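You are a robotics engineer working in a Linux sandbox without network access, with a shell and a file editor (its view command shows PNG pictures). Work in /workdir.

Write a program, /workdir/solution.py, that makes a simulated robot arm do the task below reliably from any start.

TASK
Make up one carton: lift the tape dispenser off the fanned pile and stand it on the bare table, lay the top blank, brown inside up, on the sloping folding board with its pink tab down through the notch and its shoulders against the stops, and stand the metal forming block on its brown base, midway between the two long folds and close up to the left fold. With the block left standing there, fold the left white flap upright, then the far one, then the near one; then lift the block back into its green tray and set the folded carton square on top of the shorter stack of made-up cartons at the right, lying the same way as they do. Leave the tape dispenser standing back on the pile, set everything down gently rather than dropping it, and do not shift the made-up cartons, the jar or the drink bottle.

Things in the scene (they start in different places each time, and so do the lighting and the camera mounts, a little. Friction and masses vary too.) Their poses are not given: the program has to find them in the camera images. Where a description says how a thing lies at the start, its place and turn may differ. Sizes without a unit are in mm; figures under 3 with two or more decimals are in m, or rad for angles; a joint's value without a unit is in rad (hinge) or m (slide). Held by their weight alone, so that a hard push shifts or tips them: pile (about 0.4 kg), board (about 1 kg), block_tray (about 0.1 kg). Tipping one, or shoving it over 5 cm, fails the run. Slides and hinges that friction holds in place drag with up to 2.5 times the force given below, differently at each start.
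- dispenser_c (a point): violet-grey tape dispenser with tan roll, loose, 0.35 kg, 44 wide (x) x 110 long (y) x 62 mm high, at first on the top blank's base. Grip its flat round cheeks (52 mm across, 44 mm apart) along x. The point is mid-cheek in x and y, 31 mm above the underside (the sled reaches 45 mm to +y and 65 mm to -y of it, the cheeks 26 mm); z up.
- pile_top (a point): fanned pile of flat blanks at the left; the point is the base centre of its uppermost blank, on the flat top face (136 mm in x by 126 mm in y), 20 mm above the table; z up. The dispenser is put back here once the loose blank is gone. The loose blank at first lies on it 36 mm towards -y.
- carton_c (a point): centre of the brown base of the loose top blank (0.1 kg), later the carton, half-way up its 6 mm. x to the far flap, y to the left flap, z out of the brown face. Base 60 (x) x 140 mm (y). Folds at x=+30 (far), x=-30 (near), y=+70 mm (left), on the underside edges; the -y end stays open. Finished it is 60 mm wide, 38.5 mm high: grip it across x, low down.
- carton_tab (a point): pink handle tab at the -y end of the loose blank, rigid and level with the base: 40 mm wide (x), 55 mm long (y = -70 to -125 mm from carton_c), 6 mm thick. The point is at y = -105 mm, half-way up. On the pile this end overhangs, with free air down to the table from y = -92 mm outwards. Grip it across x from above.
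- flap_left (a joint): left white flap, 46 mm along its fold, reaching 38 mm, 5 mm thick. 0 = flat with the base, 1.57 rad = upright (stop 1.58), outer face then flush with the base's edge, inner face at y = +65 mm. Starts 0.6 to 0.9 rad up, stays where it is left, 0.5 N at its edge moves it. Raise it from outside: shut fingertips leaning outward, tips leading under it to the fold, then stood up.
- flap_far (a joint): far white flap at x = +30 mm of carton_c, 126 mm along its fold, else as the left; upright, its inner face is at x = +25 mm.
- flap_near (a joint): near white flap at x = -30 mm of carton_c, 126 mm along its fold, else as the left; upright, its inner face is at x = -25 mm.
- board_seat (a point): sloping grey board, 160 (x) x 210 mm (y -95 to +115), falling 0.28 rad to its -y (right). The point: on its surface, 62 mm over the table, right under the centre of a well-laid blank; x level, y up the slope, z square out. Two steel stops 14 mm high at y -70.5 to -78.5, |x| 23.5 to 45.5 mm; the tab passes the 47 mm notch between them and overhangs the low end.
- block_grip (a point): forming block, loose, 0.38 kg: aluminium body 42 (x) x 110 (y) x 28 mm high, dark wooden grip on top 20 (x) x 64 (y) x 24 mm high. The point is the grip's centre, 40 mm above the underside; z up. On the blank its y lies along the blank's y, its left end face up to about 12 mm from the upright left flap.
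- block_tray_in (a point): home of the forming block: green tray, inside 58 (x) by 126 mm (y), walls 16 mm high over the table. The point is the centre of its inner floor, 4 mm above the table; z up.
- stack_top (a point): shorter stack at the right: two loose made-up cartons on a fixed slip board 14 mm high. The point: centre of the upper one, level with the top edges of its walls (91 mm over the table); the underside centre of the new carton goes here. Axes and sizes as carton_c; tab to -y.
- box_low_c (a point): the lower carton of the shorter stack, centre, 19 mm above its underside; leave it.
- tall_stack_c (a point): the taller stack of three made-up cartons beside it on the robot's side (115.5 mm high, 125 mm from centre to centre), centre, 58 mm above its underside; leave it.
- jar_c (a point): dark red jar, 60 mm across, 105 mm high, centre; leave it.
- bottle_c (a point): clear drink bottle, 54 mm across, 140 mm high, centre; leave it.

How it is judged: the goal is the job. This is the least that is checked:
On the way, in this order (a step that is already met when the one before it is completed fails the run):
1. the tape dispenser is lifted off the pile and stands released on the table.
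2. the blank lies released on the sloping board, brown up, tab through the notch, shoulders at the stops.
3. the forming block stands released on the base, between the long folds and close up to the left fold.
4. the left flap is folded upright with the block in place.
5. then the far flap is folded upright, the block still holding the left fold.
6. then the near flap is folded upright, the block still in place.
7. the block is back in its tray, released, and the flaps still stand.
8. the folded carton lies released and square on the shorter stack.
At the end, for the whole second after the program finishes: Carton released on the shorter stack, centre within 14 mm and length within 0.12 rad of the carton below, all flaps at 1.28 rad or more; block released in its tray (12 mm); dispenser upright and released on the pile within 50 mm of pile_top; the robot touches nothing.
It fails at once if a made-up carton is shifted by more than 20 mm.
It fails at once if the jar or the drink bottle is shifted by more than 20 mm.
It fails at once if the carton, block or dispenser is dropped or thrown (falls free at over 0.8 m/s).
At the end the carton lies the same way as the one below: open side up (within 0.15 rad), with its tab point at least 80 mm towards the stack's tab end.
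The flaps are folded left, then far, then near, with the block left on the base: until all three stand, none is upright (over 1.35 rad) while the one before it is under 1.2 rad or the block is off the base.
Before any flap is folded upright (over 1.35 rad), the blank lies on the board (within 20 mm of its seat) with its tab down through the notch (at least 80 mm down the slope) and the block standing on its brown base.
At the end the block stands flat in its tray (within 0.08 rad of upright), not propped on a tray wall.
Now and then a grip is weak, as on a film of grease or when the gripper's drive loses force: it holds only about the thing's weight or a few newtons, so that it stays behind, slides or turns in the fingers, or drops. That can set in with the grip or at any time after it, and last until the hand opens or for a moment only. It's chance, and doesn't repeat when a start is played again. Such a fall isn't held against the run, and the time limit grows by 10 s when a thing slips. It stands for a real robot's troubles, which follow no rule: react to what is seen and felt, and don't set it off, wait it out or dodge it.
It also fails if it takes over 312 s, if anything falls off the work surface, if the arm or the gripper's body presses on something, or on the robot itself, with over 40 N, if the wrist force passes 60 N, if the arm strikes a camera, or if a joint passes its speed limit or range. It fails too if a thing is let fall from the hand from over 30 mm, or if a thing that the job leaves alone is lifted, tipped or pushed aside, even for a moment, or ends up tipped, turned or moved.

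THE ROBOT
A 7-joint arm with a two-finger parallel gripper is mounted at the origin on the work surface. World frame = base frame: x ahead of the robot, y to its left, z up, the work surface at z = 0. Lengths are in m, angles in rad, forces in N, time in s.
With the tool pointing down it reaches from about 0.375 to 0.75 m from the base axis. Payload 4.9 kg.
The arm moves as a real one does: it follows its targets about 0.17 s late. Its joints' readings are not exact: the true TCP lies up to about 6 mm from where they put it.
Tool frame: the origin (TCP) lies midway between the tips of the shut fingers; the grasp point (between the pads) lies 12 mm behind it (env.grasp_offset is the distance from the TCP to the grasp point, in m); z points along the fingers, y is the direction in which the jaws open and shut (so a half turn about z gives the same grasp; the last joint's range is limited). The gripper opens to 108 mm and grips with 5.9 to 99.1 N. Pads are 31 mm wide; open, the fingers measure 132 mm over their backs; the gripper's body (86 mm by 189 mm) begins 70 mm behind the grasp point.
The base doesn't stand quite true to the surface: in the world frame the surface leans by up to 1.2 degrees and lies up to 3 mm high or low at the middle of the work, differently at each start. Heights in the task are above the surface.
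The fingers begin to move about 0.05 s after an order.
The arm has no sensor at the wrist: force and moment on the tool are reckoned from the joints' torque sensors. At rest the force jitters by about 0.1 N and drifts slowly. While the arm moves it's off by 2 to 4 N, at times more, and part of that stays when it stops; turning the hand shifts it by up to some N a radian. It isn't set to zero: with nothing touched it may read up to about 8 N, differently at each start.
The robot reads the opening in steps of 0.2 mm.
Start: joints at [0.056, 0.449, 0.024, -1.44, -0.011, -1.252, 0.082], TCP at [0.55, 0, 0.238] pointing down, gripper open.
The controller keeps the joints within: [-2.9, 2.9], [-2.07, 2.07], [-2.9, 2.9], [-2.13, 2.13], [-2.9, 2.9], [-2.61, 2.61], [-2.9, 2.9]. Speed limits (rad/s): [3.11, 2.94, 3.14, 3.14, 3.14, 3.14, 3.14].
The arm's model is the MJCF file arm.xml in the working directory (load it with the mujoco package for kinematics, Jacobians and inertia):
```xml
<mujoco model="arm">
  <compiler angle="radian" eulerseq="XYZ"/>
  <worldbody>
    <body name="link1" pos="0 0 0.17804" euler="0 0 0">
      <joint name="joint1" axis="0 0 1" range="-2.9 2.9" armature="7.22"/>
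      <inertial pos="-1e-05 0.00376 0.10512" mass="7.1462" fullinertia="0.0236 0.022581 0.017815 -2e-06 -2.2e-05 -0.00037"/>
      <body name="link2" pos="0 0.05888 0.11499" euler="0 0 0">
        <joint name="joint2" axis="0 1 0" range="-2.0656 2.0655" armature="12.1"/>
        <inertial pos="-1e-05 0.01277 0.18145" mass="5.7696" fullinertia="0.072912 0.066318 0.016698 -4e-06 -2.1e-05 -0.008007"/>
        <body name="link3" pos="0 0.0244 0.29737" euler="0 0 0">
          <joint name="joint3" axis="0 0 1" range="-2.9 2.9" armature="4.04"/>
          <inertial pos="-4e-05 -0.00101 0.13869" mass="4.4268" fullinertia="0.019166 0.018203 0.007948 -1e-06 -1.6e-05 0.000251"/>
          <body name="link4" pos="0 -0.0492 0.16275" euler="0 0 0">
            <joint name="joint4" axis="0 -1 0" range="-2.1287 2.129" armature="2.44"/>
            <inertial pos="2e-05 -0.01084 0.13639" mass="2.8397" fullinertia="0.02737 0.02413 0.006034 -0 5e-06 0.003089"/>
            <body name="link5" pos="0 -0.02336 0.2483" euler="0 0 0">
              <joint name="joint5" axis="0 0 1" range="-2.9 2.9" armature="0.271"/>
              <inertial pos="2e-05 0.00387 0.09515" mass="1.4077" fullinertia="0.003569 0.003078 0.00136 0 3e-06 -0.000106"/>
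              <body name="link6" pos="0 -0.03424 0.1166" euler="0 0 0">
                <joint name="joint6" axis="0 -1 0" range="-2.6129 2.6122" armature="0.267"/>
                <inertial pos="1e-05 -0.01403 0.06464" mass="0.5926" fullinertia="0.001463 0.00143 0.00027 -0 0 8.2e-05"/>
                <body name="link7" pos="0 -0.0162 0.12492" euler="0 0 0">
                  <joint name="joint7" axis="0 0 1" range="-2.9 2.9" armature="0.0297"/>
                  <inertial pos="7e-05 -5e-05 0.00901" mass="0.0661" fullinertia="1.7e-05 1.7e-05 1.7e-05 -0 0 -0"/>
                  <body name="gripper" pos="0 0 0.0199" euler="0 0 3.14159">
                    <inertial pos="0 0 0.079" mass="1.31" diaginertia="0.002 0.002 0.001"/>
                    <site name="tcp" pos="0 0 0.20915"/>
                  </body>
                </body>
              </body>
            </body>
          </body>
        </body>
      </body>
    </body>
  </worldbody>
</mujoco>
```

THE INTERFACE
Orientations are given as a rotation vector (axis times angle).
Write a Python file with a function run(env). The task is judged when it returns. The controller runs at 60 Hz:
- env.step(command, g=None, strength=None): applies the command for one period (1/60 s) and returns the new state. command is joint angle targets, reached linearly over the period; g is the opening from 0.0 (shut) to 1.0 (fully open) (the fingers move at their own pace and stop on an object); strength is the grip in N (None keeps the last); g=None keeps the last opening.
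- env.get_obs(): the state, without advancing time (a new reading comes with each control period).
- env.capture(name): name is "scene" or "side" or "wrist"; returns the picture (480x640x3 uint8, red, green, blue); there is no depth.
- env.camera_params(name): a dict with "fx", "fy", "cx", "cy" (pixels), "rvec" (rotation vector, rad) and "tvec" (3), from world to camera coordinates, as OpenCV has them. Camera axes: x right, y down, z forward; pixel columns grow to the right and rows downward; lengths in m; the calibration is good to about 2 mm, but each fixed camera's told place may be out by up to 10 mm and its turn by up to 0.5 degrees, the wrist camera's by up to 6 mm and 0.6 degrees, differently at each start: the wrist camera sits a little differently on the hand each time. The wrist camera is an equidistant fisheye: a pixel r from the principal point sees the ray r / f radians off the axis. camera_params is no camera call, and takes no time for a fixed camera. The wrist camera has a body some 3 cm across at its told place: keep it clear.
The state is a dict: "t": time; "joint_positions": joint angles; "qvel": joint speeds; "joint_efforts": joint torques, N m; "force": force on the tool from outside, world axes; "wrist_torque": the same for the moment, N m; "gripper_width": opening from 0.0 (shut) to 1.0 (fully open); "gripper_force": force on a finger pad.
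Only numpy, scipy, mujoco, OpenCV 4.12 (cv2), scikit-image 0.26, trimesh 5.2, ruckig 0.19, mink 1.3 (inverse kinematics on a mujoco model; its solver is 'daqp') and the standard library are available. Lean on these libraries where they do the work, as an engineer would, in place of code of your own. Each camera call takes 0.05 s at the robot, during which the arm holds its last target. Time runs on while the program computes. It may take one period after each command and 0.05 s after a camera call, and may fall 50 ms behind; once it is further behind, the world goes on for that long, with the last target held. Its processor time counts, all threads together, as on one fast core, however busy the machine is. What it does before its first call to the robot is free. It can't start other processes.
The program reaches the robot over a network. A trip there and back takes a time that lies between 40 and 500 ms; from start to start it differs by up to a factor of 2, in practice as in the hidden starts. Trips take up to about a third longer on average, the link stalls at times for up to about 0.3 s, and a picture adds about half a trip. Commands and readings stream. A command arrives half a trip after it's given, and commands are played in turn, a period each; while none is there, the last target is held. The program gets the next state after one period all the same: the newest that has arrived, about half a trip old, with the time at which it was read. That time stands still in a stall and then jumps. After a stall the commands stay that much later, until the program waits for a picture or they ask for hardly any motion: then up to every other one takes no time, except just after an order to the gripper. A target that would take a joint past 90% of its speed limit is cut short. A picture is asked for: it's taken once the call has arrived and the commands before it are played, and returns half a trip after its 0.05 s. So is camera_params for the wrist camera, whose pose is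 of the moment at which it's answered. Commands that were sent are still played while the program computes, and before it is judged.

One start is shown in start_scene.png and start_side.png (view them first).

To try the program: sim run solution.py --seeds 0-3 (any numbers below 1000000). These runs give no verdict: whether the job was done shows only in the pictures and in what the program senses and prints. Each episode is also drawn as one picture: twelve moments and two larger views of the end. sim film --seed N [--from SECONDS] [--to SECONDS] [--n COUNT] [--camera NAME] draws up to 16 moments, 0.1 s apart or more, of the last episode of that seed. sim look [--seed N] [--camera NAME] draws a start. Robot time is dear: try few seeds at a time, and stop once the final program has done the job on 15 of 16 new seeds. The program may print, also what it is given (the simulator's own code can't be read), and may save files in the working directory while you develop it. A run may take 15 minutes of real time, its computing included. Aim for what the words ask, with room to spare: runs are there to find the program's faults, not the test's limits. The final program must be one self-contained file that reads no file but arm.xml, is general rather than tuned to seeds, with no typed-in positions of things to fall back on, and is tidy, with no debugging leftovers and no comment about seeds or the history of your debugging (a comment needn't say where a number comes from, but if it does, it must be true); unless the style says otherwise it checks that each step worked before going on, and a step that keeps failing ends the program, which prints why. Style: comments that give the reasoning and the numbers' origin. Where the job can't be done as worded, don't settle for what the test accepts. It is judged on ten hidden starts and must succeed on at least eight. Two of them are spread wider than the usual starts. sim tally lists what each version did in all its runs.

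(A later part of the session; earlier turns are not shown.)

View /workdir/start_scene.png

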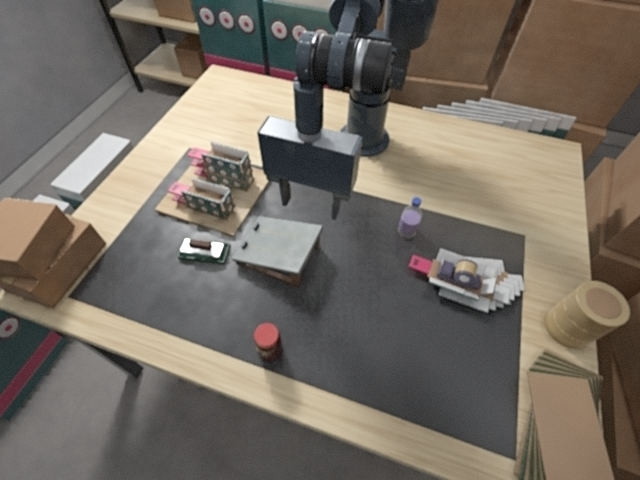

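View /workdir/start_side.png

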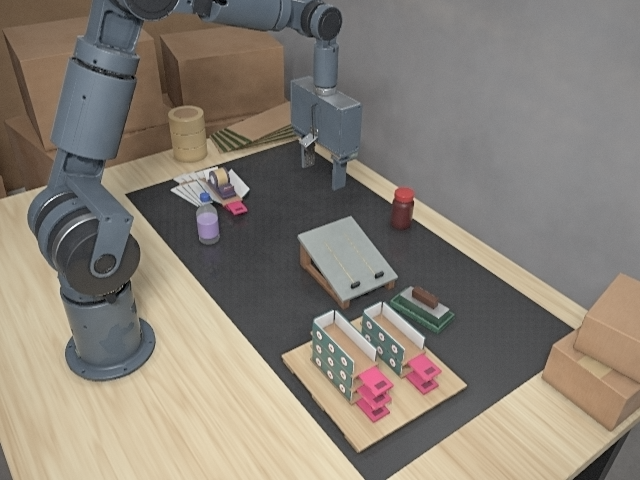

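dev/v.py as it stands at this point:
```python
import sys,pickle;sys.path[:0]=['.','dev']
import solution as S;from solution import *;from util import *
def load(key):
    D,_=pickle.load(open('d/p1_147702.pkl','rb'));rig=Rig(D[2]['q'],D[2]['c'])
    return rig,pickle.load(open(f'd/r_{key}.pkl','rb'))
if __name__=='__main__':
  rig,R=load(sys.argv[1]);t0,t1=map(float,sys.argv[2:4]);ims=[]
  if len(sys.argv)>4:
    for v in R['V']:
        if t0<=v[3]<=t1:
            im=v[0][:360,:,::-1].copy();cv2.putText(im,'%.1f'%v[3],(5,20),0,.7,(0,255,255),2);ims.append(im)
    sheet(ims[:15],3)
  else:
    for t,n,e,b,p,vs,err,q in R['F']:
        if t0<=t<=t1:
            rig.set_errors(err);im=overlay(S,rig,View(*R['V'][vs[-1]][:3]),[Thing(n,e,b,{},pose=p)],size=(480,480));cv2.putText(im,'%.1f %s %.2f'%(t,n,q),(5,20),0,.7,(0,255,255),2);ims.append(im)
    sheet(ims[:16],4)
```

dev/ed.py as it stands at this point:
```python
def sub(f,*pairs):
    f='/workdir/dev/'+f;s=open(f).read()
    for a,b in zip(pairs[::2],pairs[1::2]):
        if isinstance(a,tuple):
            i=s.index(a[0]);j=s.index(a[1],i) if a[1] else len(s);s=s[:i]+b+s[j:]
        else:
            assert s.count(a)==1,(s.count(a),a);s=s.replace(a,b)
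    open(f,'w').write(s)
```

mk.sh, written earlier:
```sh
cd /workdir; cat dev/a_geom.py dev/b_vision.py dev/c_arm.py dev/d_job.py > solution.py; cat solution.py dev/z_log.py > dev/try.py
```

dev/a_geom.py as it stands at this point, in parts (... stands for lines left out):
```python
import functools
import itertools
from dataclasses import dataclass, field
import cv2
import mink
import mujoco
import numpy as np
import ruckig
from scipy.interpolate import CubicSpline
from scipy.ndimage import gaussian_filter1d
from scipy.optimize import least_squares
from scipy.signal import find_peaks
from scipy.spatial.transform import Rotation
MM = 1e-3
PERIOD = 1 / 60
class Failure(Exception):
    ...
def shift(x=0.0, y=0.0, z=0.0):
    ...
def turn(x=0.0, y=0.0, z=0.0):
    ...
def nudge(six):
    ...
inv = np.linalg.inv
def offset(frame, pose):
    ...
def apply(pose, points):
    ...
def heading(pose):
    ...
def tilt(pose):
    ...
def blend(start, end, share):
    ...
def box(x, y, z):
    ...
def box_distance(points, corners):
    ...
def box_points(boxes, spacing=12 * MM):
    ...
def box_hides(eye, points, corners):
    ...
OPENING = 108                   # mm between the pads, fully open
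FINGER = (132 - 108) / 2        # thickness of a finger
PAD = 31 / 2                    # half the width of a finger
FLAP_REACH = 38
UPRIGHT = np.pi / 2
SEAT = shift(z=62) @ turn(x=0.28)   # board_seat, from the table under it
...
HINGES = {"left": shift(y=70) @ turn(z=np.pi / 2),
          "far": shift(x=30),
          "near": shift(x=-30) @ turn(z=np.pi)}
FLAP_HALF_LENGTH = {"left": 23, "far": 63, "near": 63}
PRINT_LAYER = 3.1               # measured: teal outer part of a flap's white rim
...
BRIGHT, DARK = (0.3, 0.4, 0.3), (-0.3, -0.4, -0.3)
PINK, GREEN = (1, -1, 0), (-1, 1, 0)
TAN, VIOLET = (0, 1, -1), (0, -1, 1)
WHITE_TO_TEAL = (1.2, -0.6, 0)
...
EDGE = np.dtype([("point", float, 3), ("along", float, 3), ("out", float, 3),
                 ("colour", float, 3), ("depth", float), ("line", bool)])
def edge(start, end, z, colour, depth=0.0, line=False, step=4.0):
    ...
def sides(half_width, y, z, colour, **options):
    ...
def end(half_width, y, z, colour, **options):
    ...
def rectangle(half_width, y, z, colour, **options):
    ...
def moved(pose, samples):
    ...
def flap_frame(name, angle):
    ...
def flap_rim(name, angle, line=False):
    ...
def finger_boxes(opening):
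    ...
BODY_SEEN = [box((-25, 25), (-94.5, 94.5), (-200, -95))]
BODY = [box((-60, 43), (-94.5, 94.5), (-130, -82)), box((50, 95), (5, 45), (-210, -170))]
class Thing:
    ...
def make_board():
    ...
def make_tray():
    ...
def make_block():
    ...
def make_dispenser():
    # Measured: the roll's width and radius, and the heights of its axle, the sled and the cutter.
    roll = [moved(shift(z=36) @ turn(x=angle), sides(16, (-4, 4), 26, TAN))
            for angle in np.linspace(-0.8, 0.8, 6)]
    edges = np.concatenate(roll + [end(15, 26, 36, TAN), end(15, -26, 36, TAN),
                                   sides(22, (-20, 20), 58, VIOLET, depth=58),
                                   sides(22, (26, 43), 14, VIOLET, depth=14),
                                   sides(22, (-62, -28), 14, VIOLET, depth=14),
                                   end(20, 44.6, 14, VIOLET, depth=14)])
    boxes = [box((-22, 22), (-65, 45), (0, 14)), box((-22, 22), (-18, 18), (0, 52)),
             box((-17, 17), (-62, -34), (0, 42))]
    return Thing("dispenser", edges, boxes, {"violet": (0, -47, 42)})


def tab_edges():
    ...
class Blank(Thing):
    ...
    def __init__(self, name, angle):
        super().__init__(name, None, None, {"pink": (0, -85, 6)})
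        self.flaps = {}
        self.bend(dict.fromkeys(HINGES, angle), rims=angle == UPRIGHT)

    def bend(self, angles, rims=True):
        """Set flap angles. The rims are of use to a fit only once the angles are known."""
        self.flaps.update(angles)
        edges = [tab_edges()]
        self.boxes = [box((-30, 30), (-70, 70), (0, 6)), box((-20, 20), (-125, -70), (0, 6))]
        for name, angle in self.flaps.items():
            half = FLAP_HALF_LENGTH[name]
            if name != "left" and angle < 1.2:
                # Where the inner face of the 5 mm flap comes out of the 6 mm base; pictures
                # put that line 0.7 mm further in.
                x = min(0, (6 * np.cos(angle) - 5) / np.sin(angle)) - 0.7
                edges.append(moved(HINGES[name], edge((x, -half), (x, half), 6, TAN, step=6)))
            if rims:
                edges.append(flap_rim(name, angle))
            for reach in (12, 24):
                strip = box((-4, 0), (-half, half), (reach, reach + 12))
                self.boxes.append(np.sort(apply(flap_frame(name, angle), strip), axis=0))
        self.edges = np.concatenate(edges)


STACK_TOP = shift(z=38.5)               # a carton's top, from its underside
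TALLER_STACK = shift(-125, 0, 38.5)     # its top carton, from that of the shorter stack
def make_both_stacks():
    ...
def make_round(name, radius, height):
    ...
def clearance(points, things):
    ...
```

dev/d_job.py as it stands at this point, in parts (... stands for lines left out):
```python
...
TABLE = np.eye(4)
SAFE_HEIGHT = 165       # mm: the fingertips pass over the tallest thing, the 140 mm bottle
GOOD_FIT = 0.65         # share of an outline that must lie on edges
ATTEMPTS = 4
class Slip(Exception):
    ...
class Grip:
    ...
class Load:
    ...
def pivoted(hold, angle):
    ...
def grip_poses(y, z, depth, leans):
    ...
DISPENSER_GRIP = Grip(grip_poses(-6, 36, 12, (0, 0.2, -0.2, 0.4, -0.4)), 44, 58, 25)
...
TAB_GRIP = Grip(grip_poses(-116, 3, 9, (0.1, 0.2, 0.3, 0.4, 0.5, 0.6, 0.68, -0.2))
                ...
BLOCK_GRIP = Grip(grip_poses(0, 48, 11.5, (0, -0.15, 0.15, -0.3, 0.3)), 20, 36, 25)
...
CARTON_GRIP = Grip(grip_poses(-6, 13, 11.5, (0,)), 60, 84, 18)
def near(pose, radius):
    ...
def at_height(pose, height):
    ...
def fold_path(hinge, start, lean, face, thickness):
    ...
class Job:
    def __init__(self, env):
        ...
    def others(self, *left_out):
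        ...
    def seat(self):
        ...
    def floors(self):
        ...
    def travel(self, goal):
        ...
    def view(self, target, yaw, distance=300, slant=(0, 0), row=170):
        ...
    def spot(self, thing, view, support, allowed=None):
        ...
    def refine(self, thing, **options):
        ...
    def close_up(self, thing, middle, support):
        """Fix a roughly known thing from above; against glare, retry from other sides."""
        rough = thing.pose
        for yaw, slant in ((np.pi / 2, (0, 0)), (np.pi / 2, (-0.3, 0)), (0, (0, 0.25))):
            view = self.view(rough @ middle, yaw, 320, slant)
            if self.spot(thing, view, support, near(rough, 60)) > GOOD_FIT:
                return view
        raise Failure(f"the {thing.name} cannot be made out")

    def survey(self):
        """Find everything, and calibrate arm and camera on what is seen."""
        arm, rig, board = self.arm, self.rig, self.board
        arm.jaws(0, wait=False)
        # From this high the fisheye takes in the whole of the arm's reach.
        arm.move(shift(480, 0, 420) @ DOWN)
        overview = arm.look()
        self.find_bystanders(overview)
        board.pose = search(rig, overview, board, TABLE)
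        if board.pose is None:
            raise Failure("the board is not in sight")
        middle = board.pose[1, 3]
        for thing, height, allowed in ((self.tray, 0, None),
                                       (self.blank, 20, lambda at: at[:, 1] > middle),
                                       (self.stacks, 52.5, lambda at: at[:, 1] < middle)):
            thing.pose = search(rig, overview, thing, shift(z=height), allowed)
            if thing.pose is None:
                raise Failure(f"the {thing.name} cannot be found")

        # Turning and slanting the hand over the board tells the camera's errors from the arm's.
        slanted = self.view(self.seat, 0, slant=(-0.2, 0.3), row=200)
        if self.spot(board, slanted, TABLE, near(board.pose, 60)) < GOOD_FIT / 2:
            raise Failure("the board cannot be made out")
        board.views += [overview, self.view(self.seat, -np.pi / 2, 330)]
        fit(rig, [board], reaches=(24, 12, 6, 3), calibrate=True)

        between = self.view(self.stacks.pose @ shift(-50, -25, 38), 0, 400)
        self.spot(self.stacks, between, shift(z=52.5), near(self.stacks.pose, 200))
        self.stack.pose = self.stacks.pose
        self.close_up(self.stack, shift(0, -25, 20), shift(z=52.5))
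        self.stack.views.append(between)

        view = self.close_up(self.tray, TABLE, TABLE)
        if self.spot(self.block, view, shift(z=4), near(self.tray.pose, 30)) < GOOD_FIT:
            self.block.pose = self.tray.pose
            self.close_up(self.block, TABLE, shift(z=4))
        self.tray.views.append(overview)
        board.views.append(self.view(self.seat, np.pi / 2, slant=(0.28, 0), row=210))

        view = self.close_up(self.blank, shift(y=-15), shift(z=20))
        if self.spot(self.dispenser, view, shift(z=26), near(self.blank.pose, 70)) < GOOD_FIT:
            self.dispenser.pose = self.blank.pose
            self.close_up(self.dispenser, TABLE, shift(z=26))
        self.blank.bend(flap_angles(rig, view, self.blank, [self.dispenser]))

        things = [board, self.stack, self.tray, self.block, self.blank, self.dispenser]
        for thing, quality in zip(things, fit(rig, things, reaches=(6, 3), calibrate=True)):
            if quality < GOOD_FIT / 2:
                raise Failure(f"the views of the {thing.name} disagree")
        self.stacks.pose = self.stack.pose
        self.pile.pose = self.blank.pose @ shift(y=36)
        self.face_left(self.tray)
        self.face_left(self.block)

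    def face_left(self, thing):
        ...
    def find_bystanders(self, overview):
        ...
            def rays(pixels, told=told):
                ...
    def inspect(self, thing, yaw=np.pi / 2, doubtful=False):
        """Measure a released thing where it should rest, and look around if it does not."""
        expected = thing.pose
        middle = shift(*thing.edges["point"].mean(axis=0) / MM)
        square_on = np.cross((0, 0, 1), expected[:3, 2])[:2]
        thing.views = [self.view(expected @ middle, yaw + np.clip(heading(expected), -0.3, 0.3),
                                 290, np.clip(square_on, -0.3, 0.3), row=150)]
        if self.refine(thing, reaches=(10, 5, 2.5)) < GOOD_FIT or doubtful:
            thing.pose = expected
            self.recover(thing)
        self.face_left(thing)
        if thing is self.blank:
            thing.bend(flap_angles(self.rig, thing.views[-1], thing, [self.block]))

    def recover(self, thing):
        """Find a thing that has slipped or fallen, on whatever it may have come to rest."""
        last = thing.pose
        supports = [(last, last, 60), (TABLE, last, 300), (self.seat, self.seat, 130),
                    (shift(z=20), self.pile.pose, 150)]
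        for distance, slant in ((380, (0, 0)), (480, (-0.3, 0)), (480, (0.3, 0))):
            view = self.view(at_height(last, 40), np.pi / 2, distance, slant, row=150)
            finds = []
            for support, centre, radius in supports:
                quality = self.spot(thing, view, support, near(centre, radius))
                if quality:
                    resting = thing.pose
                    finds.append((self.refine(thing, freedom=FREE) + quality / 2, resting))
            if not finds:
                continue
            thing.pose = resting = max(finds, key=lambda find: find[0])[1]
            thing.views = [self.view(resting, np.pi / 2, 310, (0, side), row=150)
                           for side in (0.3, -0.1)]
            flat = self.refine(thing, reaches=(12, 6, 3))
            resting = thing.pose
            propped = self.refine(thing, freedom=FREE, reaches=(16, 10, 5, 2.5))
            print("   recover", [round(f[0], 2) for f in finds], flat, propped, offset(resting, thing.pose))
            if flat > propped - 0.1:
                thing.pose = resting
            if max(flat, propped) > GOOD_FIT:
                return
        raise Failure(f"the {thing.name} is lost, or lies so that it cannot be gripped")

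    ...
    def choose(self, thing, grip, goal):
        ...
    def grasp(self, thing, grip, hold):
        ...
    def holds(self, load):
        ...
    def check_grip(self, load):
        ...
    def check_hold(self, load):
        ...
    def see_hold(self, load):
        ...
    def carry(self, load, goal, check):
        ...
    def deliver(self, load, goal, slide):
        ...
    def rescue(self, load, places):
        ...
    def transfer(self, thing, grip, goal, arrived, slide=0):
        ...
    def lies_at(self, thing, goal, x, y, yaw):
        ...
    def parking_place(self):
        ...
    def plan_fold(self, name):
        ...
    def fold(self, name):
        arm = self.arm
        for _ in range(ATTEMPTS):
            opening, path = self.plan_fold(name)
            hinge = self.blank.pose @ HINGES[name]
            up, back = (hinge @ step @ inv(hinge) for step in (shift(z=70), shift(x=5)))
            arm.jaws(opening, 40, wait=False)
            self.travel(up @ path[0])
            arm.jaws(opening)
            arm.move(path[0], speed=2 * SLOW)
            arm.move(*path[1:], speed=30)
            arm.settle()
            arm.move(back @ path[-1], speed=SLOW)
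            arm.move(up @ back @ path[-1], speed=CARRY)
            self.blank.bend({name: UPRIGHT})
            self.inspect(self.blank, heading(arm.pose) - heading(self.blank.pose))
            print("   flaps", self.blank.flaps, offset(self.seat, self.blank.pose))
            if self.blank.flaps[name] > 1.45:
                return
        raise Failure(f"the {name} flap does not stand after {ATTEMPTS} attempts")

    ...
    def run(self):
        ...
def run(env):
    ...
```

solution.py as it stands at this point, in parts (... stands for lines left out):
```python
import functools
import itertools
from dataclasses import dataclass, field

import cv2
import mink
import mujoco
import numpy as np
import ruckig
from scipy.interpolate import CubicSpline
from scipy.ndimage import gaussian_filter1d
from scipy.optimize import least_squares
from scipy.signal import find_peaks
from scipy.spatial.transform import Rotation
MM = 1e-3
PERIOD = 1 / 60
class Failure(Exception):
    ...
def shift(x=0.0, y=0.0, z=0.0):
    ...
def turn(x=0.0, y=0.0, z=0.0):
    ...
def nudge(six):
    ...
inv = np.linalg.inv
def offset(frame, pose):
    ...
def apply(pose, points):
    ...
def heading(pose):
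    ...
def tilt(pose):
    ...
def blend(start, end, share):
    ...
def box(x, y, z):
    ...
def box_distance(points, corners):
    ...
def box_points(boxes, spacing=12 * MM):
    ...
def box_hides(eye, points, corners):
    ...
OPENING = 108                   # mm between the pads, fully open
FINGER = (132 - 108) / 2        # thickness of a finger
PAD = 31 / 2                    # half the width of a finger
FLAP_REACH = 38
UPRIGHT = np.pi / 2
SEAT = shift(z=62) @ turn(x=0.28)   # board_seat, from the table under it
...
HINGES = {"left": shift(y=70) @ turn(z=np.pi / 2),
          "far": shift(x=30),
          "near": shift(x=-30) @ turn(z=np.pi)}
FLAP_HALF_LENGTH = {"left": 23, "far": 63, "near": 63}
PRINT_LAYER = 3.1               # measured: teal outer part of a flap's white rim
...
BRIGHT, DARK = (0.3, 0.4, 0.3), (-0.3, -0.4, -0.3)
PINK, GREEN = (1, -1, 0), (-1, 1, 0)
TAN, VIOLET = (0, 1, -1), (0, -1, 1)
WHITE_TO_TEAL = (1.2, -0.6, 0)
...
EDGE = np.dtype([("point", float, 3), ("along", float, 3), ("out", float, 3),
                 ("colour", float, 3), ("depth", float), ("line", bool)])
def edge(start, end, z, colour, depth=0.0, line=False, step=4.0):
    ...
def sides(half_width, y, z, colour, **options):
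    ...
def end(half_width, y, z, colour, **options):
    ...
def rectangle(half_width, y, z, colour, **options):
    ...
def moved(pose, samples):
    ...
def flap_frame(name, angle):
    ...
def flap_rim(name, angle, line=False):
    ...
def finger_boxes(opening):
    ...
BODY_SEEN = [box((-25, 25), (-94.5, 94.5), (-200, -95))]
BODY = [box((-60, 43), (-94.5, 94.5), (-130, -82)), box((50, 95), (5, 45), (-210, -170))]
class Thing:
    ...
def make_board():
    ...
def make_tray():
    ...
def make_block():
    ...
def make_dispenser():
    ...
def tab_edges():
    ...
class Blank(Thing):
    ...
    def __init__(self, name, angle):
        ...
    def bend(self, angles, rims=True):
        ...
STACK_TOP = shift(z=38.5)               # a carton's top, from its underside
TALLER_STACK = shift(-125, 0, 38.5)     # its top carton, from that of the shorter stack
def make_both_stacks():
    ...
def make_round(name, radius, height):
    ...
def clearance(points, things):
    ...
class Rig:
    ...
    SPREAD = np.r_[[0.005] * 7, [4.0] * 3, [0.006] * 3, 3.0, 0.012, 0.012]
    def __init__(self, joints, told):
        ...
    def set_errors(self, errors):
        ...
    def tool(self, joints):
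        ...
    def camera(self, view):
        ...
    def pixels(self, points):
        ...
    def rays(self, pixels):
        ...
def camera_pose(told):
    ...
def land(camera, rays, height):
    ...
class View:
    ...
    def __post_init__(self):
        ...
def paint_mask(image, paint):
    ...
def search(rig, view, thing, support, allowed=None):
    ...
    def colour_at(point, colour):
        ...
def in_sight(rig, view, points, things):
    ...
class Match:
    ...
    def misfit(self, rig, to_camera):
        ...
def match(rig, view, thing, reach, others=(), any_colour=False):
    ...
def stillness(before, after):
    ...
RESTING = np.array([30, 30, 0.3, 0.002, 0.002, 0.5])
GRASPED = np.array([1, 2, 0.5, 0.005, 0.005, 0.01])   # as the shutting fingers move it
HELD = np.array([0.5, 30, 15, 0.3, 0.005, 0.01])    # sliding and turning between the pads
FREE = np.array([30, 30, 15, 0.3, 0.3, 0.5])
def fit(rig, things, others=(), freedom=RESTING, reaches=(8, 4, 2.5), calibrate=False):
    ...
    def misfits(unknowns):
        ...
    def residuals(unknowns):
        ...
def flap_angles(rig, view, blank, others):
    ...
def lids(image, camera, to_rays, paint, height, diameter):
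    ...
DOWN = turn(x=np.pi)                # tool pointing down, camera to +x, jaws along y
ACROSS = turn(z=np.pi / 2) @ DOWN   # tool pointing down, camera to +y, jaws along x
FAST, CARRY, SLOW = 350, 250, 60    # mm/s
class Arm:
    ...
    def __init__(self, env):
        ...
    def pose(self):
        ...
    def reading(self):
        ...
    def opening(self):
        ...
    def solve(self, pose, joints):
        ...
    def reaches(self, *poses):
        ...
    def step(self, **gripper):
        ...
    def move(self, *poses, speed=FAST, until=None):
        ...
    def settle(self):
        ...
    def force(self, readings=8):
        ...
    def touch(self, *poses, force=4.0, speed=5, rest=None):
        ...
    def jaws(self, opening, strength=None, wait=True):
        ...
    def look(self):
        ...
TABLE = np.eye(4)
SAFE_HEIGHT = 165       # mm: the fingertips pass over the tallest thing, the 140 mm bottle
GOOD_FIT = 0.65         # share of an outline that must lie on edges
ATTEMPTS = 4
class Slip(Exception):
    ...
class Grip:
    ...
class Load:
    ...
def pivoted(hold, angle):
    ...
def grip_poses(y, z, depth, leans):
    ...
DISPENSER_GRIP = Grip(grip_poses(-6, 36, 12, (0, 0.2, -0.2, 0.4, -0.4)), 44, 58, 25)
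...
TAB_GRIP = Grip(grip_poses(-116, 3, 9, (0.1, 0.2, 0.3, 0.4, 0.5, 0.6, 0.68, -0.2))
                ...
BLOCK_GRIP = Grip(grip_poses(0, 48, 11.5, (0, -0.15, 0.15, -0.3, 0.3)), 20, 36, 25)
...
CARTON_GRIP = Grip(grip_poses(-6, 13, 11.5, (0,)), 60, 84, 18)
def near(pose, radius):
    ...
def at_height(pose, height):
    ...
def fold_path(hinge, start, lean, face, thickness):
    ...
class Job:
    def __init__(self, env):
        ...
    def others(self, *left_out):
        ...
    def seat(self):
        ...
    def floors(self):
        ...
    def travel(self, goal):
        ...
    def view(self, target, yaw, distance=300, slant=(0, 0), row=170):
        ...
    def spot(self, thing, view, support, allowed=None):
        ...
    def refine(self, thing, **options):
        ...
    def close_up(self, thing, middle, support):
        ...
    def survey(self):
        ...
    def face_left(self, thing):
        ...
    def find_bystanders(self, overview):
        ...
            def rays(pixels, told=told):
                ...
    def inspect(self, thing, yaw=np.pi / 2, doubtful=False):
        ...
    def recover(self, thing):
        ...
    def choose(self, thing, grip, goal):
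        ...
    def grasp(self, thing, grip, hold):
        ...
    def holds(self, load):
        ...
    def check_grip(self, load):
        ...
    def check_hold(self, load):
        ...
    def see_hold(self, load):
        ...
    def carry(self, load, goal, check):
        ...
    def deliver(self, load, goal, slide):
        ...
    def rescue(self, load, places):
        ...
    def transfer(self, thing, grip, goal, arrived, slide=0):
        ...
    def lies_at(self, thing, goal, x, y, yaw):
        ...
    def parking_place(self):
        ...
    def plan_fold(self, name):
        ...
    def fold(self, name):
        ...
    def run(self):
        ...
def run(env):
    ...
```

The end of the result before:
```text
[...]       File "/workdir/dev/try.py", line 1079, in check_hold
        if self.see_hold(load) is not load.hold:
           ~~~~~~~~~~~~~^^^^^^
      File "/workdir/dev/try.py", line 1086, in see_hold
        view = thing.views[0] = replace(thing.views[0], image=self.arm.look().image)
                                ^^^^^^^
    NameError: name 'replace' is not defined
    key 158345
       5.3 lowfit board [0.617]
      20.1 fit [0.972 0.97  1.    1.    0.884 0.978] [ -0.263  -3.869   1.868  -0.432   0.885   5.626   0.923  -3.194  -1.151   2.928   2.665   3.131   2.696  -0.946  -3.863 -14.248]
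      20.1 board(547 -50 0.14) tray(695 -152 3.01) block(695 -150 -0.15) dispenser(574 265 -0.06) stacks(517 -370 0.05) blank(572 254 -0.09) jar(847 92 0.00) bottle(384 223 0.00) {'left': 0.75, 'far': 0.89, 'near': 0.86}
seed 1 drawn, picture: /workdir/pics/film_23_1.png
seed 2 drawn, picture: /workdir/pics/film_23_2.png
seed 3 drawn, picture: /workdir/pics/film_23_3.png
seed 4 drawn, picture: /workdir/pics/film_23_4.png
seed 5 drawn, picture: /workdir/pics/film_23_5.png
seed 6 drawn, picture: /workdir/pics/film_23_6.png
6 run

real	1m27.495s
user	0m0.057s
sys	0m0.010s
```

```bash
cd /workdir; sed -i 's/import dataclass, field/import dataclass, field, replace/' dev/a_geom.py; cat > dev/lint.py <<'E'
import ast,builtins,symtable,sys
sys.path.insert(0,'/workdir');import solution as S
src=open('/workdir/solution.py').read()
def walk(t):
    for s in t.get_symbols():
        if s.is_global() and s.is_referenced() and not hasattr(S,s.get_name()) and not hasattr(builtins,s.get_name()):print('UNDEFINED',s.get_name())
    for c in t.get_children():walk(c)
walk(symtable.symtable(src,'s','exec'))
import re
for n in set(re.findall(r'(?:self|arm|load|rig|grip)\.(\w+)',src)):
    if not re.search(r'(def %s\b|\.%s\b[^\n(]*=|^\s+%s:)'%(n,n,n),src,re.M) and n!='xml':print('ATTR?',n)
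for n in vars(S):
    if not n.startswith('__') and len(re.findall(r'\b%s\b'%n,src))<2 :print('unused',n)
for i,l in enumerate(src.split('\n')):
    if len(l)>100 and 'print("   ' not in l:print('long',i+1)
E
echo 'python dev/lint.py' >> dev/mk.sh; sh dev/mk.sh
cat > dev/pick.py <<'E'
import sys;sys.path[:0]=['.','dev']
from v import *
ims=[]
for a in sys.argv[1:]:
    k,name,tt,*vi=a.split(':');rig,R=load(k)
    t,n,e,b,p,vs,err,q=min([f for f in R['F'] if f[1].startswith(name)][::-1],key=lambda f:abs(f[0]-float(tt)))
    rig.set_errors(err);im=overlay(S,rig,View(*R['V'][vs[int(vi[0]) if vi else 0]][:3]),[Thing(n,e,b,{},pose=p)],size=(480,480));cv2.putText(im,'%s %.1f %s %.2f'%(k,t,n,q),(5,20),0,.7,(0,255,255),2);ims.append(im)
sheet(ims,4)
E
python dev/pick.py 194851:sho:20 194851:sho:20:1 191175:sho:26 191175:sho:26:1 191175:bla:21.2 191175:bla:23 191175:bla:26 147702:bla:21
```

View /workdir/m.png

```text
ATTR? SPREAD
unused tilt
long 1208
```

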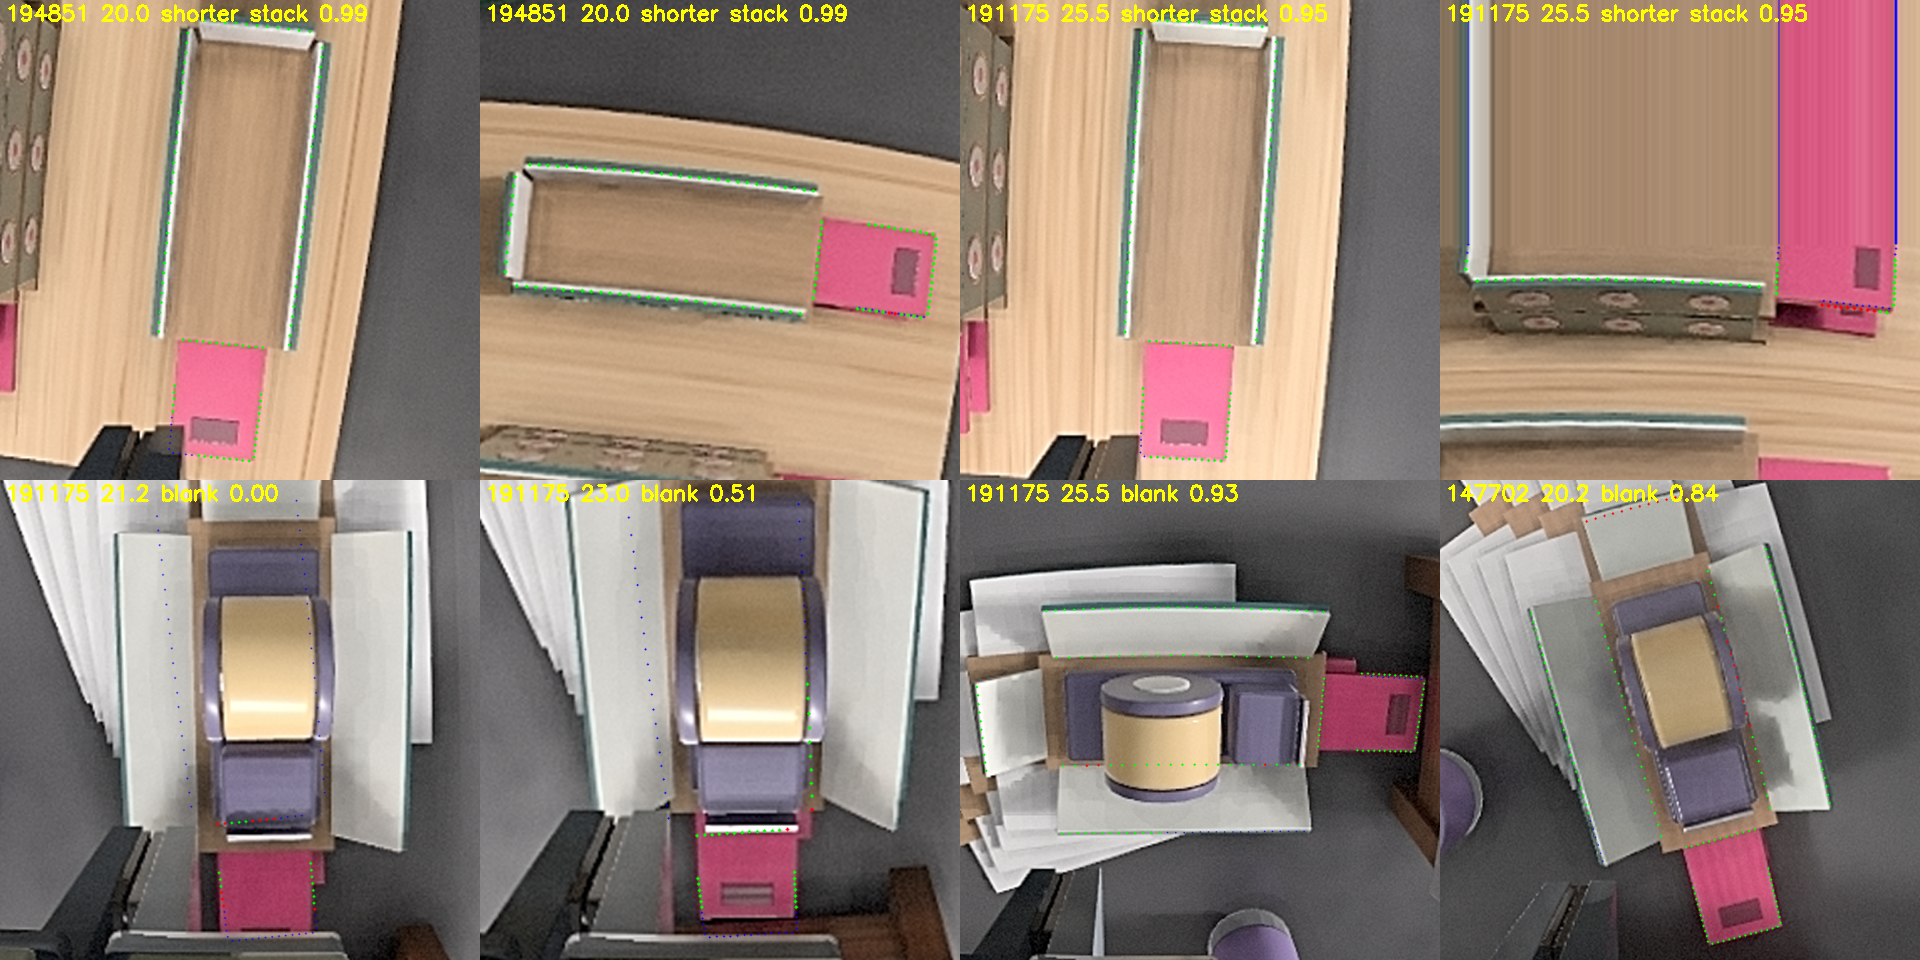

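```bash
cd /workdir/dev; python - <<'E'
from ed import sub
sub('a_geom.py',('        self.flaps = {}','        edges = [tab_edges()]'),'''        self.flaps = dict.fromkeys(HINGES, angle)
        self.bend(self.flaps if angle == UPRIGHT else {})

    def bend(self, angles):
        """Set the known flap angles. Other flaps keep theirs as a guess, with no rim to fit."""
        self.known = dict(angles)
        self.flaps.update(angles)
''','            if rims:','            if name in self.known:',
'box((-22, 22), (-18, 18), (0, 52)),','box((-22, 22), (-22, 22), (0, 58)),')
sub('d_job.py','(self.blank, 20, lambda at: at[:, 1] > middle)','(self.dispenser, 26, lambda at: at[:, 1] > middle)',
'shift(-50, -25, 38), 0, 400)','shift(-10, -25, 38), 0, 430)',
('        view = self.close_up(self.blank','        things = [board'),'''        view = self.close_up(self.dispenser, shift(y=-30), shift(z=26))
        if self.spot(self.blank, view, shift(z=20), near(self.dispenser.pose, 60)) < GOOD_FIT:
            self.blank.pose = self.dispenser.pose
            view = self.close_up(self.blank, shift(y=-30), shift(z=20))
        self.blank.bend(flap_angles(rig, view, self.blank, [self.dispenser]))

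''','yaw, 320, slant)','yaw, 340, slant, row=160)',
('        if thing is self.blank:\n            thing.bend','    def recover'),'''        if thing is self.blank:
            self.measure_flaps(yaw)

    def measure_flaps(self, yaw):
        """Read the flaps from the blank's last view, and from others if a rim does not show."""
        blank = self.blank
        angles = flap_angles(self.rig, blank.views[-1], blank, [self.block])
        for name in HINGES.keys() - angles.keys():
            view = self.view(blank.pose @ HINGES[name] @ shift(x=30), yaw, 280, row=150)
            angles = flap_angles(self.rig, view, blank, [self.block]) | angles
        blank.bend(angles)

''','self.blank.bend({name: UPRIGHT})','self.blank.bend({other: angle for other, angle in self.blank.known.items()\n                             if other != name})','if self.blank.flaps[name] > 1.45','if self.blank.known.get(name, 0) > 1.45','print("   flaps", self.blank.flaps','print("   flaps", np.array([self.blank.known.get(n, -1) for n in HINGES])')
sub('d_job.py','self.blank.bend({other: angle for other, angle in self.blank.known.items()\n                             if other != name})','self.blank.bend(self.blank.known | {name: UPRIGHT})')
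E
cd ..; sh dev/mk.sh; time sim run dev/try.py --seeds 1,3,4,5
```

```text
ATTR? SPREAD
unused tilt
long 1218
seed 1: ran (153.07 s, 1.68 s of it while the program computed)
  peaks (forces smoothed over 0.04 s; joint_speed as a share of its limit): {'wrist_N': 18.01, 'joint_speed': 0.48}
  printed:
    key 147702
      15.2 lowfit block [0.722]
      19.7 fit [1.    1.    0.99  0.713 0.921 1.   ] [ -0.107  -7.132   3.12   -0.31   -0.975   5.394   0.332   3.23   -2.419  -1.233   2.135   1.889   0.564  -0.071   4.181 -11.695]
      19.7 board(428 17 -0.12) tray(702 -130 3.14) block(706 -138 3.14) dispenser(427 279 0.26) stacks(488 -373 -0.02) blank(429 268 0.27) jar(817 105 0.00) bottle(294 206 0.00) {'left': 0.75, 'far': 0.8, 'near': 0.71}
      30.4    touch True [ 0.025 -0.009 -0.798]
      33.3    placed dispenser [-0.085 -0.343 -0.08   0.     0.    -0.001]
      45.6    touch True [ 0.019  3.015 -0.397]
      48.2    slide True [ 0.135  2.936 -0.436]
      53.1    placed blank [-0.343  2.097 -0.008 -0.    -0.001  0.001]
      56.9 lowfit block [0.55]
      64.5    touch True [0.02  0.029 1.59 ]
      67.4    placed block [-0.023 10.567 -0.125 -0.     0.     0.002]
      70.5 lowfit block [0.795]
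      76.7    touch True [ 0.021  0.041 -0.133]
      79.5    placed block [-0.005 -0.024 -0.111  0.     0.     0.002]
      79.5    fold left 0 0.35
      86.9 lowfit blank [0.768]
      86.9    flaps [1.49  0.845 0.68 ] [ 0.352 -0.68  -0.24  -0.001 -0.    -0.004]
      86.9    fold far 0 0.35
      94.9    flaps [1.49  1.565 0.695] [-0.089 -1.12  -0.459 -0.001 -0.001  0.   ]
      94.9    fold near 108 0.2
     102.7    flaps [1.49  1.565 1.571] [ 0.02  -0.966 -0.673 -0.001 -0.001  0.   ]
     107.0 lowfit block [0.641]
     115.1    touch True [ 0.049 -0.049 -2.214]
     118.4    placed block [-0.053 -0.041 -0.163  0.     0.001  0.003]
     132.3    touch True [ 0.001 -0.015 -2.168]
     135.6    placed blank [-0.001  0.024 -0.605  0.001  0.    -0.002]
     148.8    touch True [ 0.025 -0.004  0.412]
     151.7    placed dispenser [ 0.14  -0.144 -0.127  0.     0.     0.002]
     151.7 done: the carton is made up and stacked
seed 3: ran (36.43 s, 1.68 s of it while the program computed)
  peaks (forces smoothed over 0.04 s; joint_speed as a share of its limit): {'wrist_N': 13.18, 'joint_speed': 0.47}
  printed:
    key 191175
      20.9 fit [1.    0.962 0.99  1.    0.926 0.976] [ 0.035 -7.518  2.413  1.871 -2.084  4.681 -0.873 -0.532 -0.215  1.581  2.447  2.085 -0.706  1.127 -3.199 16.719]
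      20.9 board(498 43 0.08) tray(572 -138 -0.08) block(571 -135 -0.08) dispenser(481 284 0.02) stacks(513 -377 -0.06) blank(481 271 0.02) jar(808 9 0.00) bottle(311 196 0.00) {'left': 0.75, 'far': 0.77, 'near': 0.8150000000000001}
      31.8    touch True [ 0.01  -0.023  0.633]
      35.0    placed dispenser [ 0.236 -0.045 -0.029  0.    -0.     0.004]
      35.0 stopped: there is no room to grip the blank
seed 4: stopped at 119.81 s: the program stopped with an error, or used up its computing time (119.81 s, 2.57 s of it while the program computed)
  peaks (forces smoothed over 0.04 s; joint_speed as a share of its limit): {'wrist_N': 23.22, 'joint_speed': 0.47}
  printed:
    Traceback (most recent call last):
      File "/workdir/dev/try.py", line 1347, in run
        try:_run(E())
            ~~~~^^^^^
      File "/workdir/dev/try.py", line 1306, in run
        Job(env).run()
        ~~~~~~~~~~~~^^
      File "/workdir/dev/try.py", line 1294, in run
        self.transfer(block, BLOCK_GRIP, place, lambda: self.lies_at(block, place, 7, 7, 0.12))
        ~~~~~~~~~~~~~^^^^^^^^^^^^^^^^^^^^^^^^^^^^^^^^^^^^^^^^^^^^^^^^^^^^^^^^^^^^^^^^^^^^^^^^^^
      File "/workdir/dev/try.py", line 1342, in w
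        try:return m(s,*a,**k)
                   ~^^^^^^^^^^
      File "/workdir/dev/try.py", line 1189, in transfer
        self.deliver(load, goal, slide)
        ~~~~~~~~~~~~^^^^^^^^^^^^^^^^^^^
      File "/workdir/dev/try.py", line 1342, in w
        try:return m(s,*a,**k)
                   ~^^^^^^^^^^
      File "/workdir/dev/try.py", line 1141, in deliver
        self.check_hold(load)
        ~~~~~~~~~~~~~~~^^^^^^
      File "/workdir/dev/try.py", line 1089, in check_hold
        if self.see_hold(load) is not load.hold:
           ~~~~~~~~~~~~~^^^^^^
      File "/workdir/dev/try.py", line 1106, in see_hold
        quality = fit(self.rig, [thing], freedom=HELD, reaches=(14, 7, 3))[0]
                  ~~~^^^^^^^^^^^^^^^^^^^^^^^^^^^^^^^^^^^^^^^^^^^^^^^^^^^^^
      File "/workdir/dev/try.py", line 1328, in f1
        for t,q in zip(things,r):FITS.append((now(),t.name,t.edges,t.boxes,t.pose,[VS.index(v) for v in t.views],rig.errors.copy(),q))
                                                                                   ~~~~~~~~^^^
    ValueError: View(image=array([[[ 52,  76,  78],
            [ 54,  77,  79],
            [ 50,  71,  71],
            ...,
            [126, 124, 120],
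            [124, 121, 117],
            [123, 119, 116]],
    
           [[ 61,  85,  86],
            [ 62,  85,  86],
            [ 53,  74,  74],
            ...,
            [121, 119, 115],
            [119, 116, 112],
            [121, 118, 115]],
    
           [[ 60,  84,  86],
            [ 52,  75,  76],
            [ 53,  74,  74],
            ...,
            [125, 123, 119],
            [129, 126, 122],
            [118, 115, 111]],
    
           ...,
    
           [[ 47,  46,  44],
            [ 44,  43,  41],
            [ 47,  46,  45],
            ...,
            [ 27,  30,  34],
            [ 28,  30,  34],
            [ 38,  40,  44]],
    
           [[ 44,  43,  41],
            [ 48,  47,  46],
            [ 51,  50,  49],
            ...,
            [ 34,  37,  41],
            [ 34,  37,  41],
            [ 31,  33,  37]],
    
           [[ 52,  50,  48],
            [ 42,  40,  39],
            [ 45,  44,  43],
            ...,
            [ 30,  33,  37],
            [ 45,  47,  51],
            [ 28,  30,  34]]], dtype=uint8), joints=array([-0.129,  0.436, -0.008, -1.894,  0.368, -0.871, -1.825]), opening=19.967745535714286) is not in list
    key 145987
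      20.2 fit [1.    1.    1.    1.    0.992 1.   ] [ -0.218  -4.778   2.366  -0.938   1.354   7.041   0.929  -2.098   2.167  -5.988   0.918   4.404   2.766  -2.348   3.904 -11.718]
      20.2 board(444 8 -0.13) tray(668 -164 0.07) block(665 -164 0.07) dispenser(496 332 -0.29) stacks(526 -359 0.00) blank(490 314 -0.28) jar(745 7 0.00) bottle(339 261 0.00) {'left': 0.75, 'far': 0.845, 'near': 0.89}
      31.1    touch True [-0.023  0.057 -0.359]
      34.3    placed dispenser [-0.383  0.071 -0.138  0.    -0.     0.003]
      38.0 the blank slipped: the fingers have lost their force
      38.8    rescue [0.018654217873648717, 286.36754163260287] -1.5040389444259048e-49
      45.8 lowfit blank [0.5]
      49.9    recover [1.5, 1.25, 1.5] 1.0 1.0 [-0.097  0.161  0.075 -0.005  0.007  0.001]
      51.8    placed blank [   6.208  286.202 -126.141   -0.283   -0.021   -0.148]
      63.5    touch True [0.015 2.997 0.959]
      66.7    slide True [-0.097 -0.341  1.25 ]
      72.0    placed blank [-0.141 -0.195  0.52  -0.001  0.    -0.001]
      83.7    touch True [-0.019  0.117  0.239]
      86.6    placed block [-0.102 -0.049 -0.175 -0.     0.     0.004]
      86.6    fold left 0 0.35
      94.1    flaps [1.565 0.83  0.89 ] [-0.267 -0.565  0.804 -0.002  0.     0.003]
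      94.1    fold far 0 0.35
     102.3    flaps [1.565 1.565 0.905] [-0.401 -0.764  0.755 -0.003 -0.     0.003]
     102.3    fold near 0 0.15
     109.1    flaps [1.565 1.571 1.571] [ 0.343 -0.738  0.656 -0.004 -0.    -0.   ]
seed 5: stopped at 137.27 s: the program stopped with an error, or used up its computing time (137.27 s, 2.01 s of it while the program computed)
  peaks (forces smoothed over 0.04 s; joint_speed as a share of its limit): {'wrist_N': 13.68, 'joint_speed': 0.47}
  printed:
    Traceback (most recent call last):
      File "/workdir/dev/try.py", line 1347, in run
        try:_run(E())
            ~~~~^^^^^
      File "/workdir/dev/try.py", line 1306, in run
        Job(env).run()
        ~~~~~~~~~~~~^^
      File "/workdir/dev/try.py", line 1300, in run
        self.transfer(dispenser, DISPENSER_GRIP, place,
        ~~~~~~~~~~~~~^^^^^^^^^^^^^^^^^^^^^^^^^^^^^^^^^^
      File "/workdir/dev/try.py", line 1342, in w
        try:return m(s,*a,**k)
                   ~^^^^^^^^^^
      File "/workdir/dev/try.py", line 1189, in transfer
        self.deliver(load, goal, slide)
        ~~~~~~~~~~~~^^^^^^^^^^^^^^^^^^^
      File "/workdir/dev/try.py", line 1342, in w
        try:return m(s,*a,**k)
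                   ~^^^^^^^^^^
      File "/workdir/dev/try.py", line 1141, in deliver
        self.check_hold(load)
        ~~~~~~~~~~~~~~~^^^^^^
      File "/workdir/dev/try.py", line 1089, in check_hold
        if self.see_hold(load) is not load.hold:
           ~~~~~~~~~~~~~^^^^^^
      File "/workdir/dev/try.py", line 1106, in see_hold
        quality = fit(self.rig, [thing], freedom=HELD, reaches=(14, 7, 3))[0]
                  ~~~^^^^^^^^^^^^^^^^^^^^^^^^^^^^^^^^^^^^^^^^^^^^^^^^^^^^^
      File "/workdir/dev/try.py", line 1328, in f1
        for t,q in zip(things,r):FITS.append((now(),t.name,t.edges,t.boxes,t.pose,[VS.index(v) for v in t.views],rig.errors.copy(),q))
                                                                                   ~~~~~~~~^^^
    ValueError: View(image=array([[[146, 129, 103],
            [152, 134, 108],
            [150, 132, 106],
            ...,
            [162, 133, 105],
            [153, 124,  96],
            [165, 137, 109]],
    
           [[154, 137, 111],
            [156, 138, 112],
            [155, 137, 111],
            ...,
            [158, 129, 101],
            [163, 134, 106],
            [157, 129, 101]],
    
           [[155, 137, 112],
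            [151, 133, 107],
            [150, 132, 106],
            ...,
            [159, 130, 102],
            [159, 130, 102],
            [161, 132, 105]],
    
           ...,
    
           [[ 21,  23,  23],
            [ 28,  30,  30],
            [ 30,  32,  33],
            ...,
            [ 25,  28,  28],
            [ 45,  48,  48],
            [ 25,  29,  29]],
    
           [[ 25,  27,  27],
            [ 28,  31,  31],
            [ 27,  29,  30],
            ...,
            [ 32,  35,  35],
            [ 38,  42,  42],
            [ 28,  32,  33]],
    
           [[ 38,  40,  41],
            [ 36,  39,  39],
            [ 37,  40,  41],
            ...,
            [ 35,  38,  38],
            [ 33,  36,  37],
            [ 30,  35,  35]]], dtype=uint8), joints=array([ 0.711,  1.053, -0.   , -0.918,  0.011, -1.175, -0.682]), opening=44.20044642857143) is not in list
    key 207110
       5.7 lowfit board [0.551]
      21.1 fit [0.992 1.    1.    1.    0.856 0.976] [ -0.002  -8.954   0.068   1.695  -1.496   4.084  -3.131  -1.92    4.5    -2.396  -0.601  -0.596  -4.688  -1.384 -12.358   3.17 ]
      21.1 board(595 96 0.07) tray(638 -113 0.15) block(634 -112 0.14) dispenser(445 461 -0.20) stacks(515 -332 0.05) blank(442 435 -0.17) jar(839 148 0.00) bottle(282 251 0.00) {'left': 0.75, 'far': 0.875, 'near': 0.845}
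      31.7    touch True [-0.019  0.031 -0.129]
      34.7    placed dispenser [ 0.037 -0.268  0.025  0.     0.001 -0.005]
      47.3    touch True [ 0.023  2.941 -1.269]
      50.2    slide False [ 0.005 -1.56  -0.769]
      55.3    placed blank [-0.358 -0.362 -0.171 -0.001  0.    -0.001]
      66.2    touch True [ 0.057 -0.002  1.381]
      69.2    placed block [ 0.143  0.131 -0.158  0.    -0.     0.001]
      69.2    fold left 0 0.35
      77.5    flaps [1.565 0.89  0.86 ] [-0.317 -0.981  0.378 -0.002 -0.     0.002]
      77.5    fold far 0 0.35
      85.9    flaps [1.565 1.565 0.86 ] [-0.68  -0.957  0.445 -0.003 -0.001  0.004]
      85.9    fold near 0 0.35
      92.4    flaps [1.565 1.565 1.571] [-0.757 -0.995  0.404 -0.004 -0.001  0.005]
     106.1    touch True [ 0.032  0.047 -2.025]
     109.4    placed block [-0.163 -0.053 -0.101 -0.     0.    -0.   ]
     122.9    touch True [ 0.012  0.002 -1.279]
     125.8    placed blank [-0.273  0.214 -0.503  0.    -0.    -0.001]
seed 1 drawn, picture: /workdir/pics/film_27_1.png
seed 3 drawn, picture: /workdir/pics/film_27_3.png
seed 4 drawn, picture: /workdir/pics/film_27_4.png
seed 5 drawn, picture: /workdir/pics/film_27_5.png
4 run

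real	3m36.187s
user	0m0.033s
sys	0m0.005s
```

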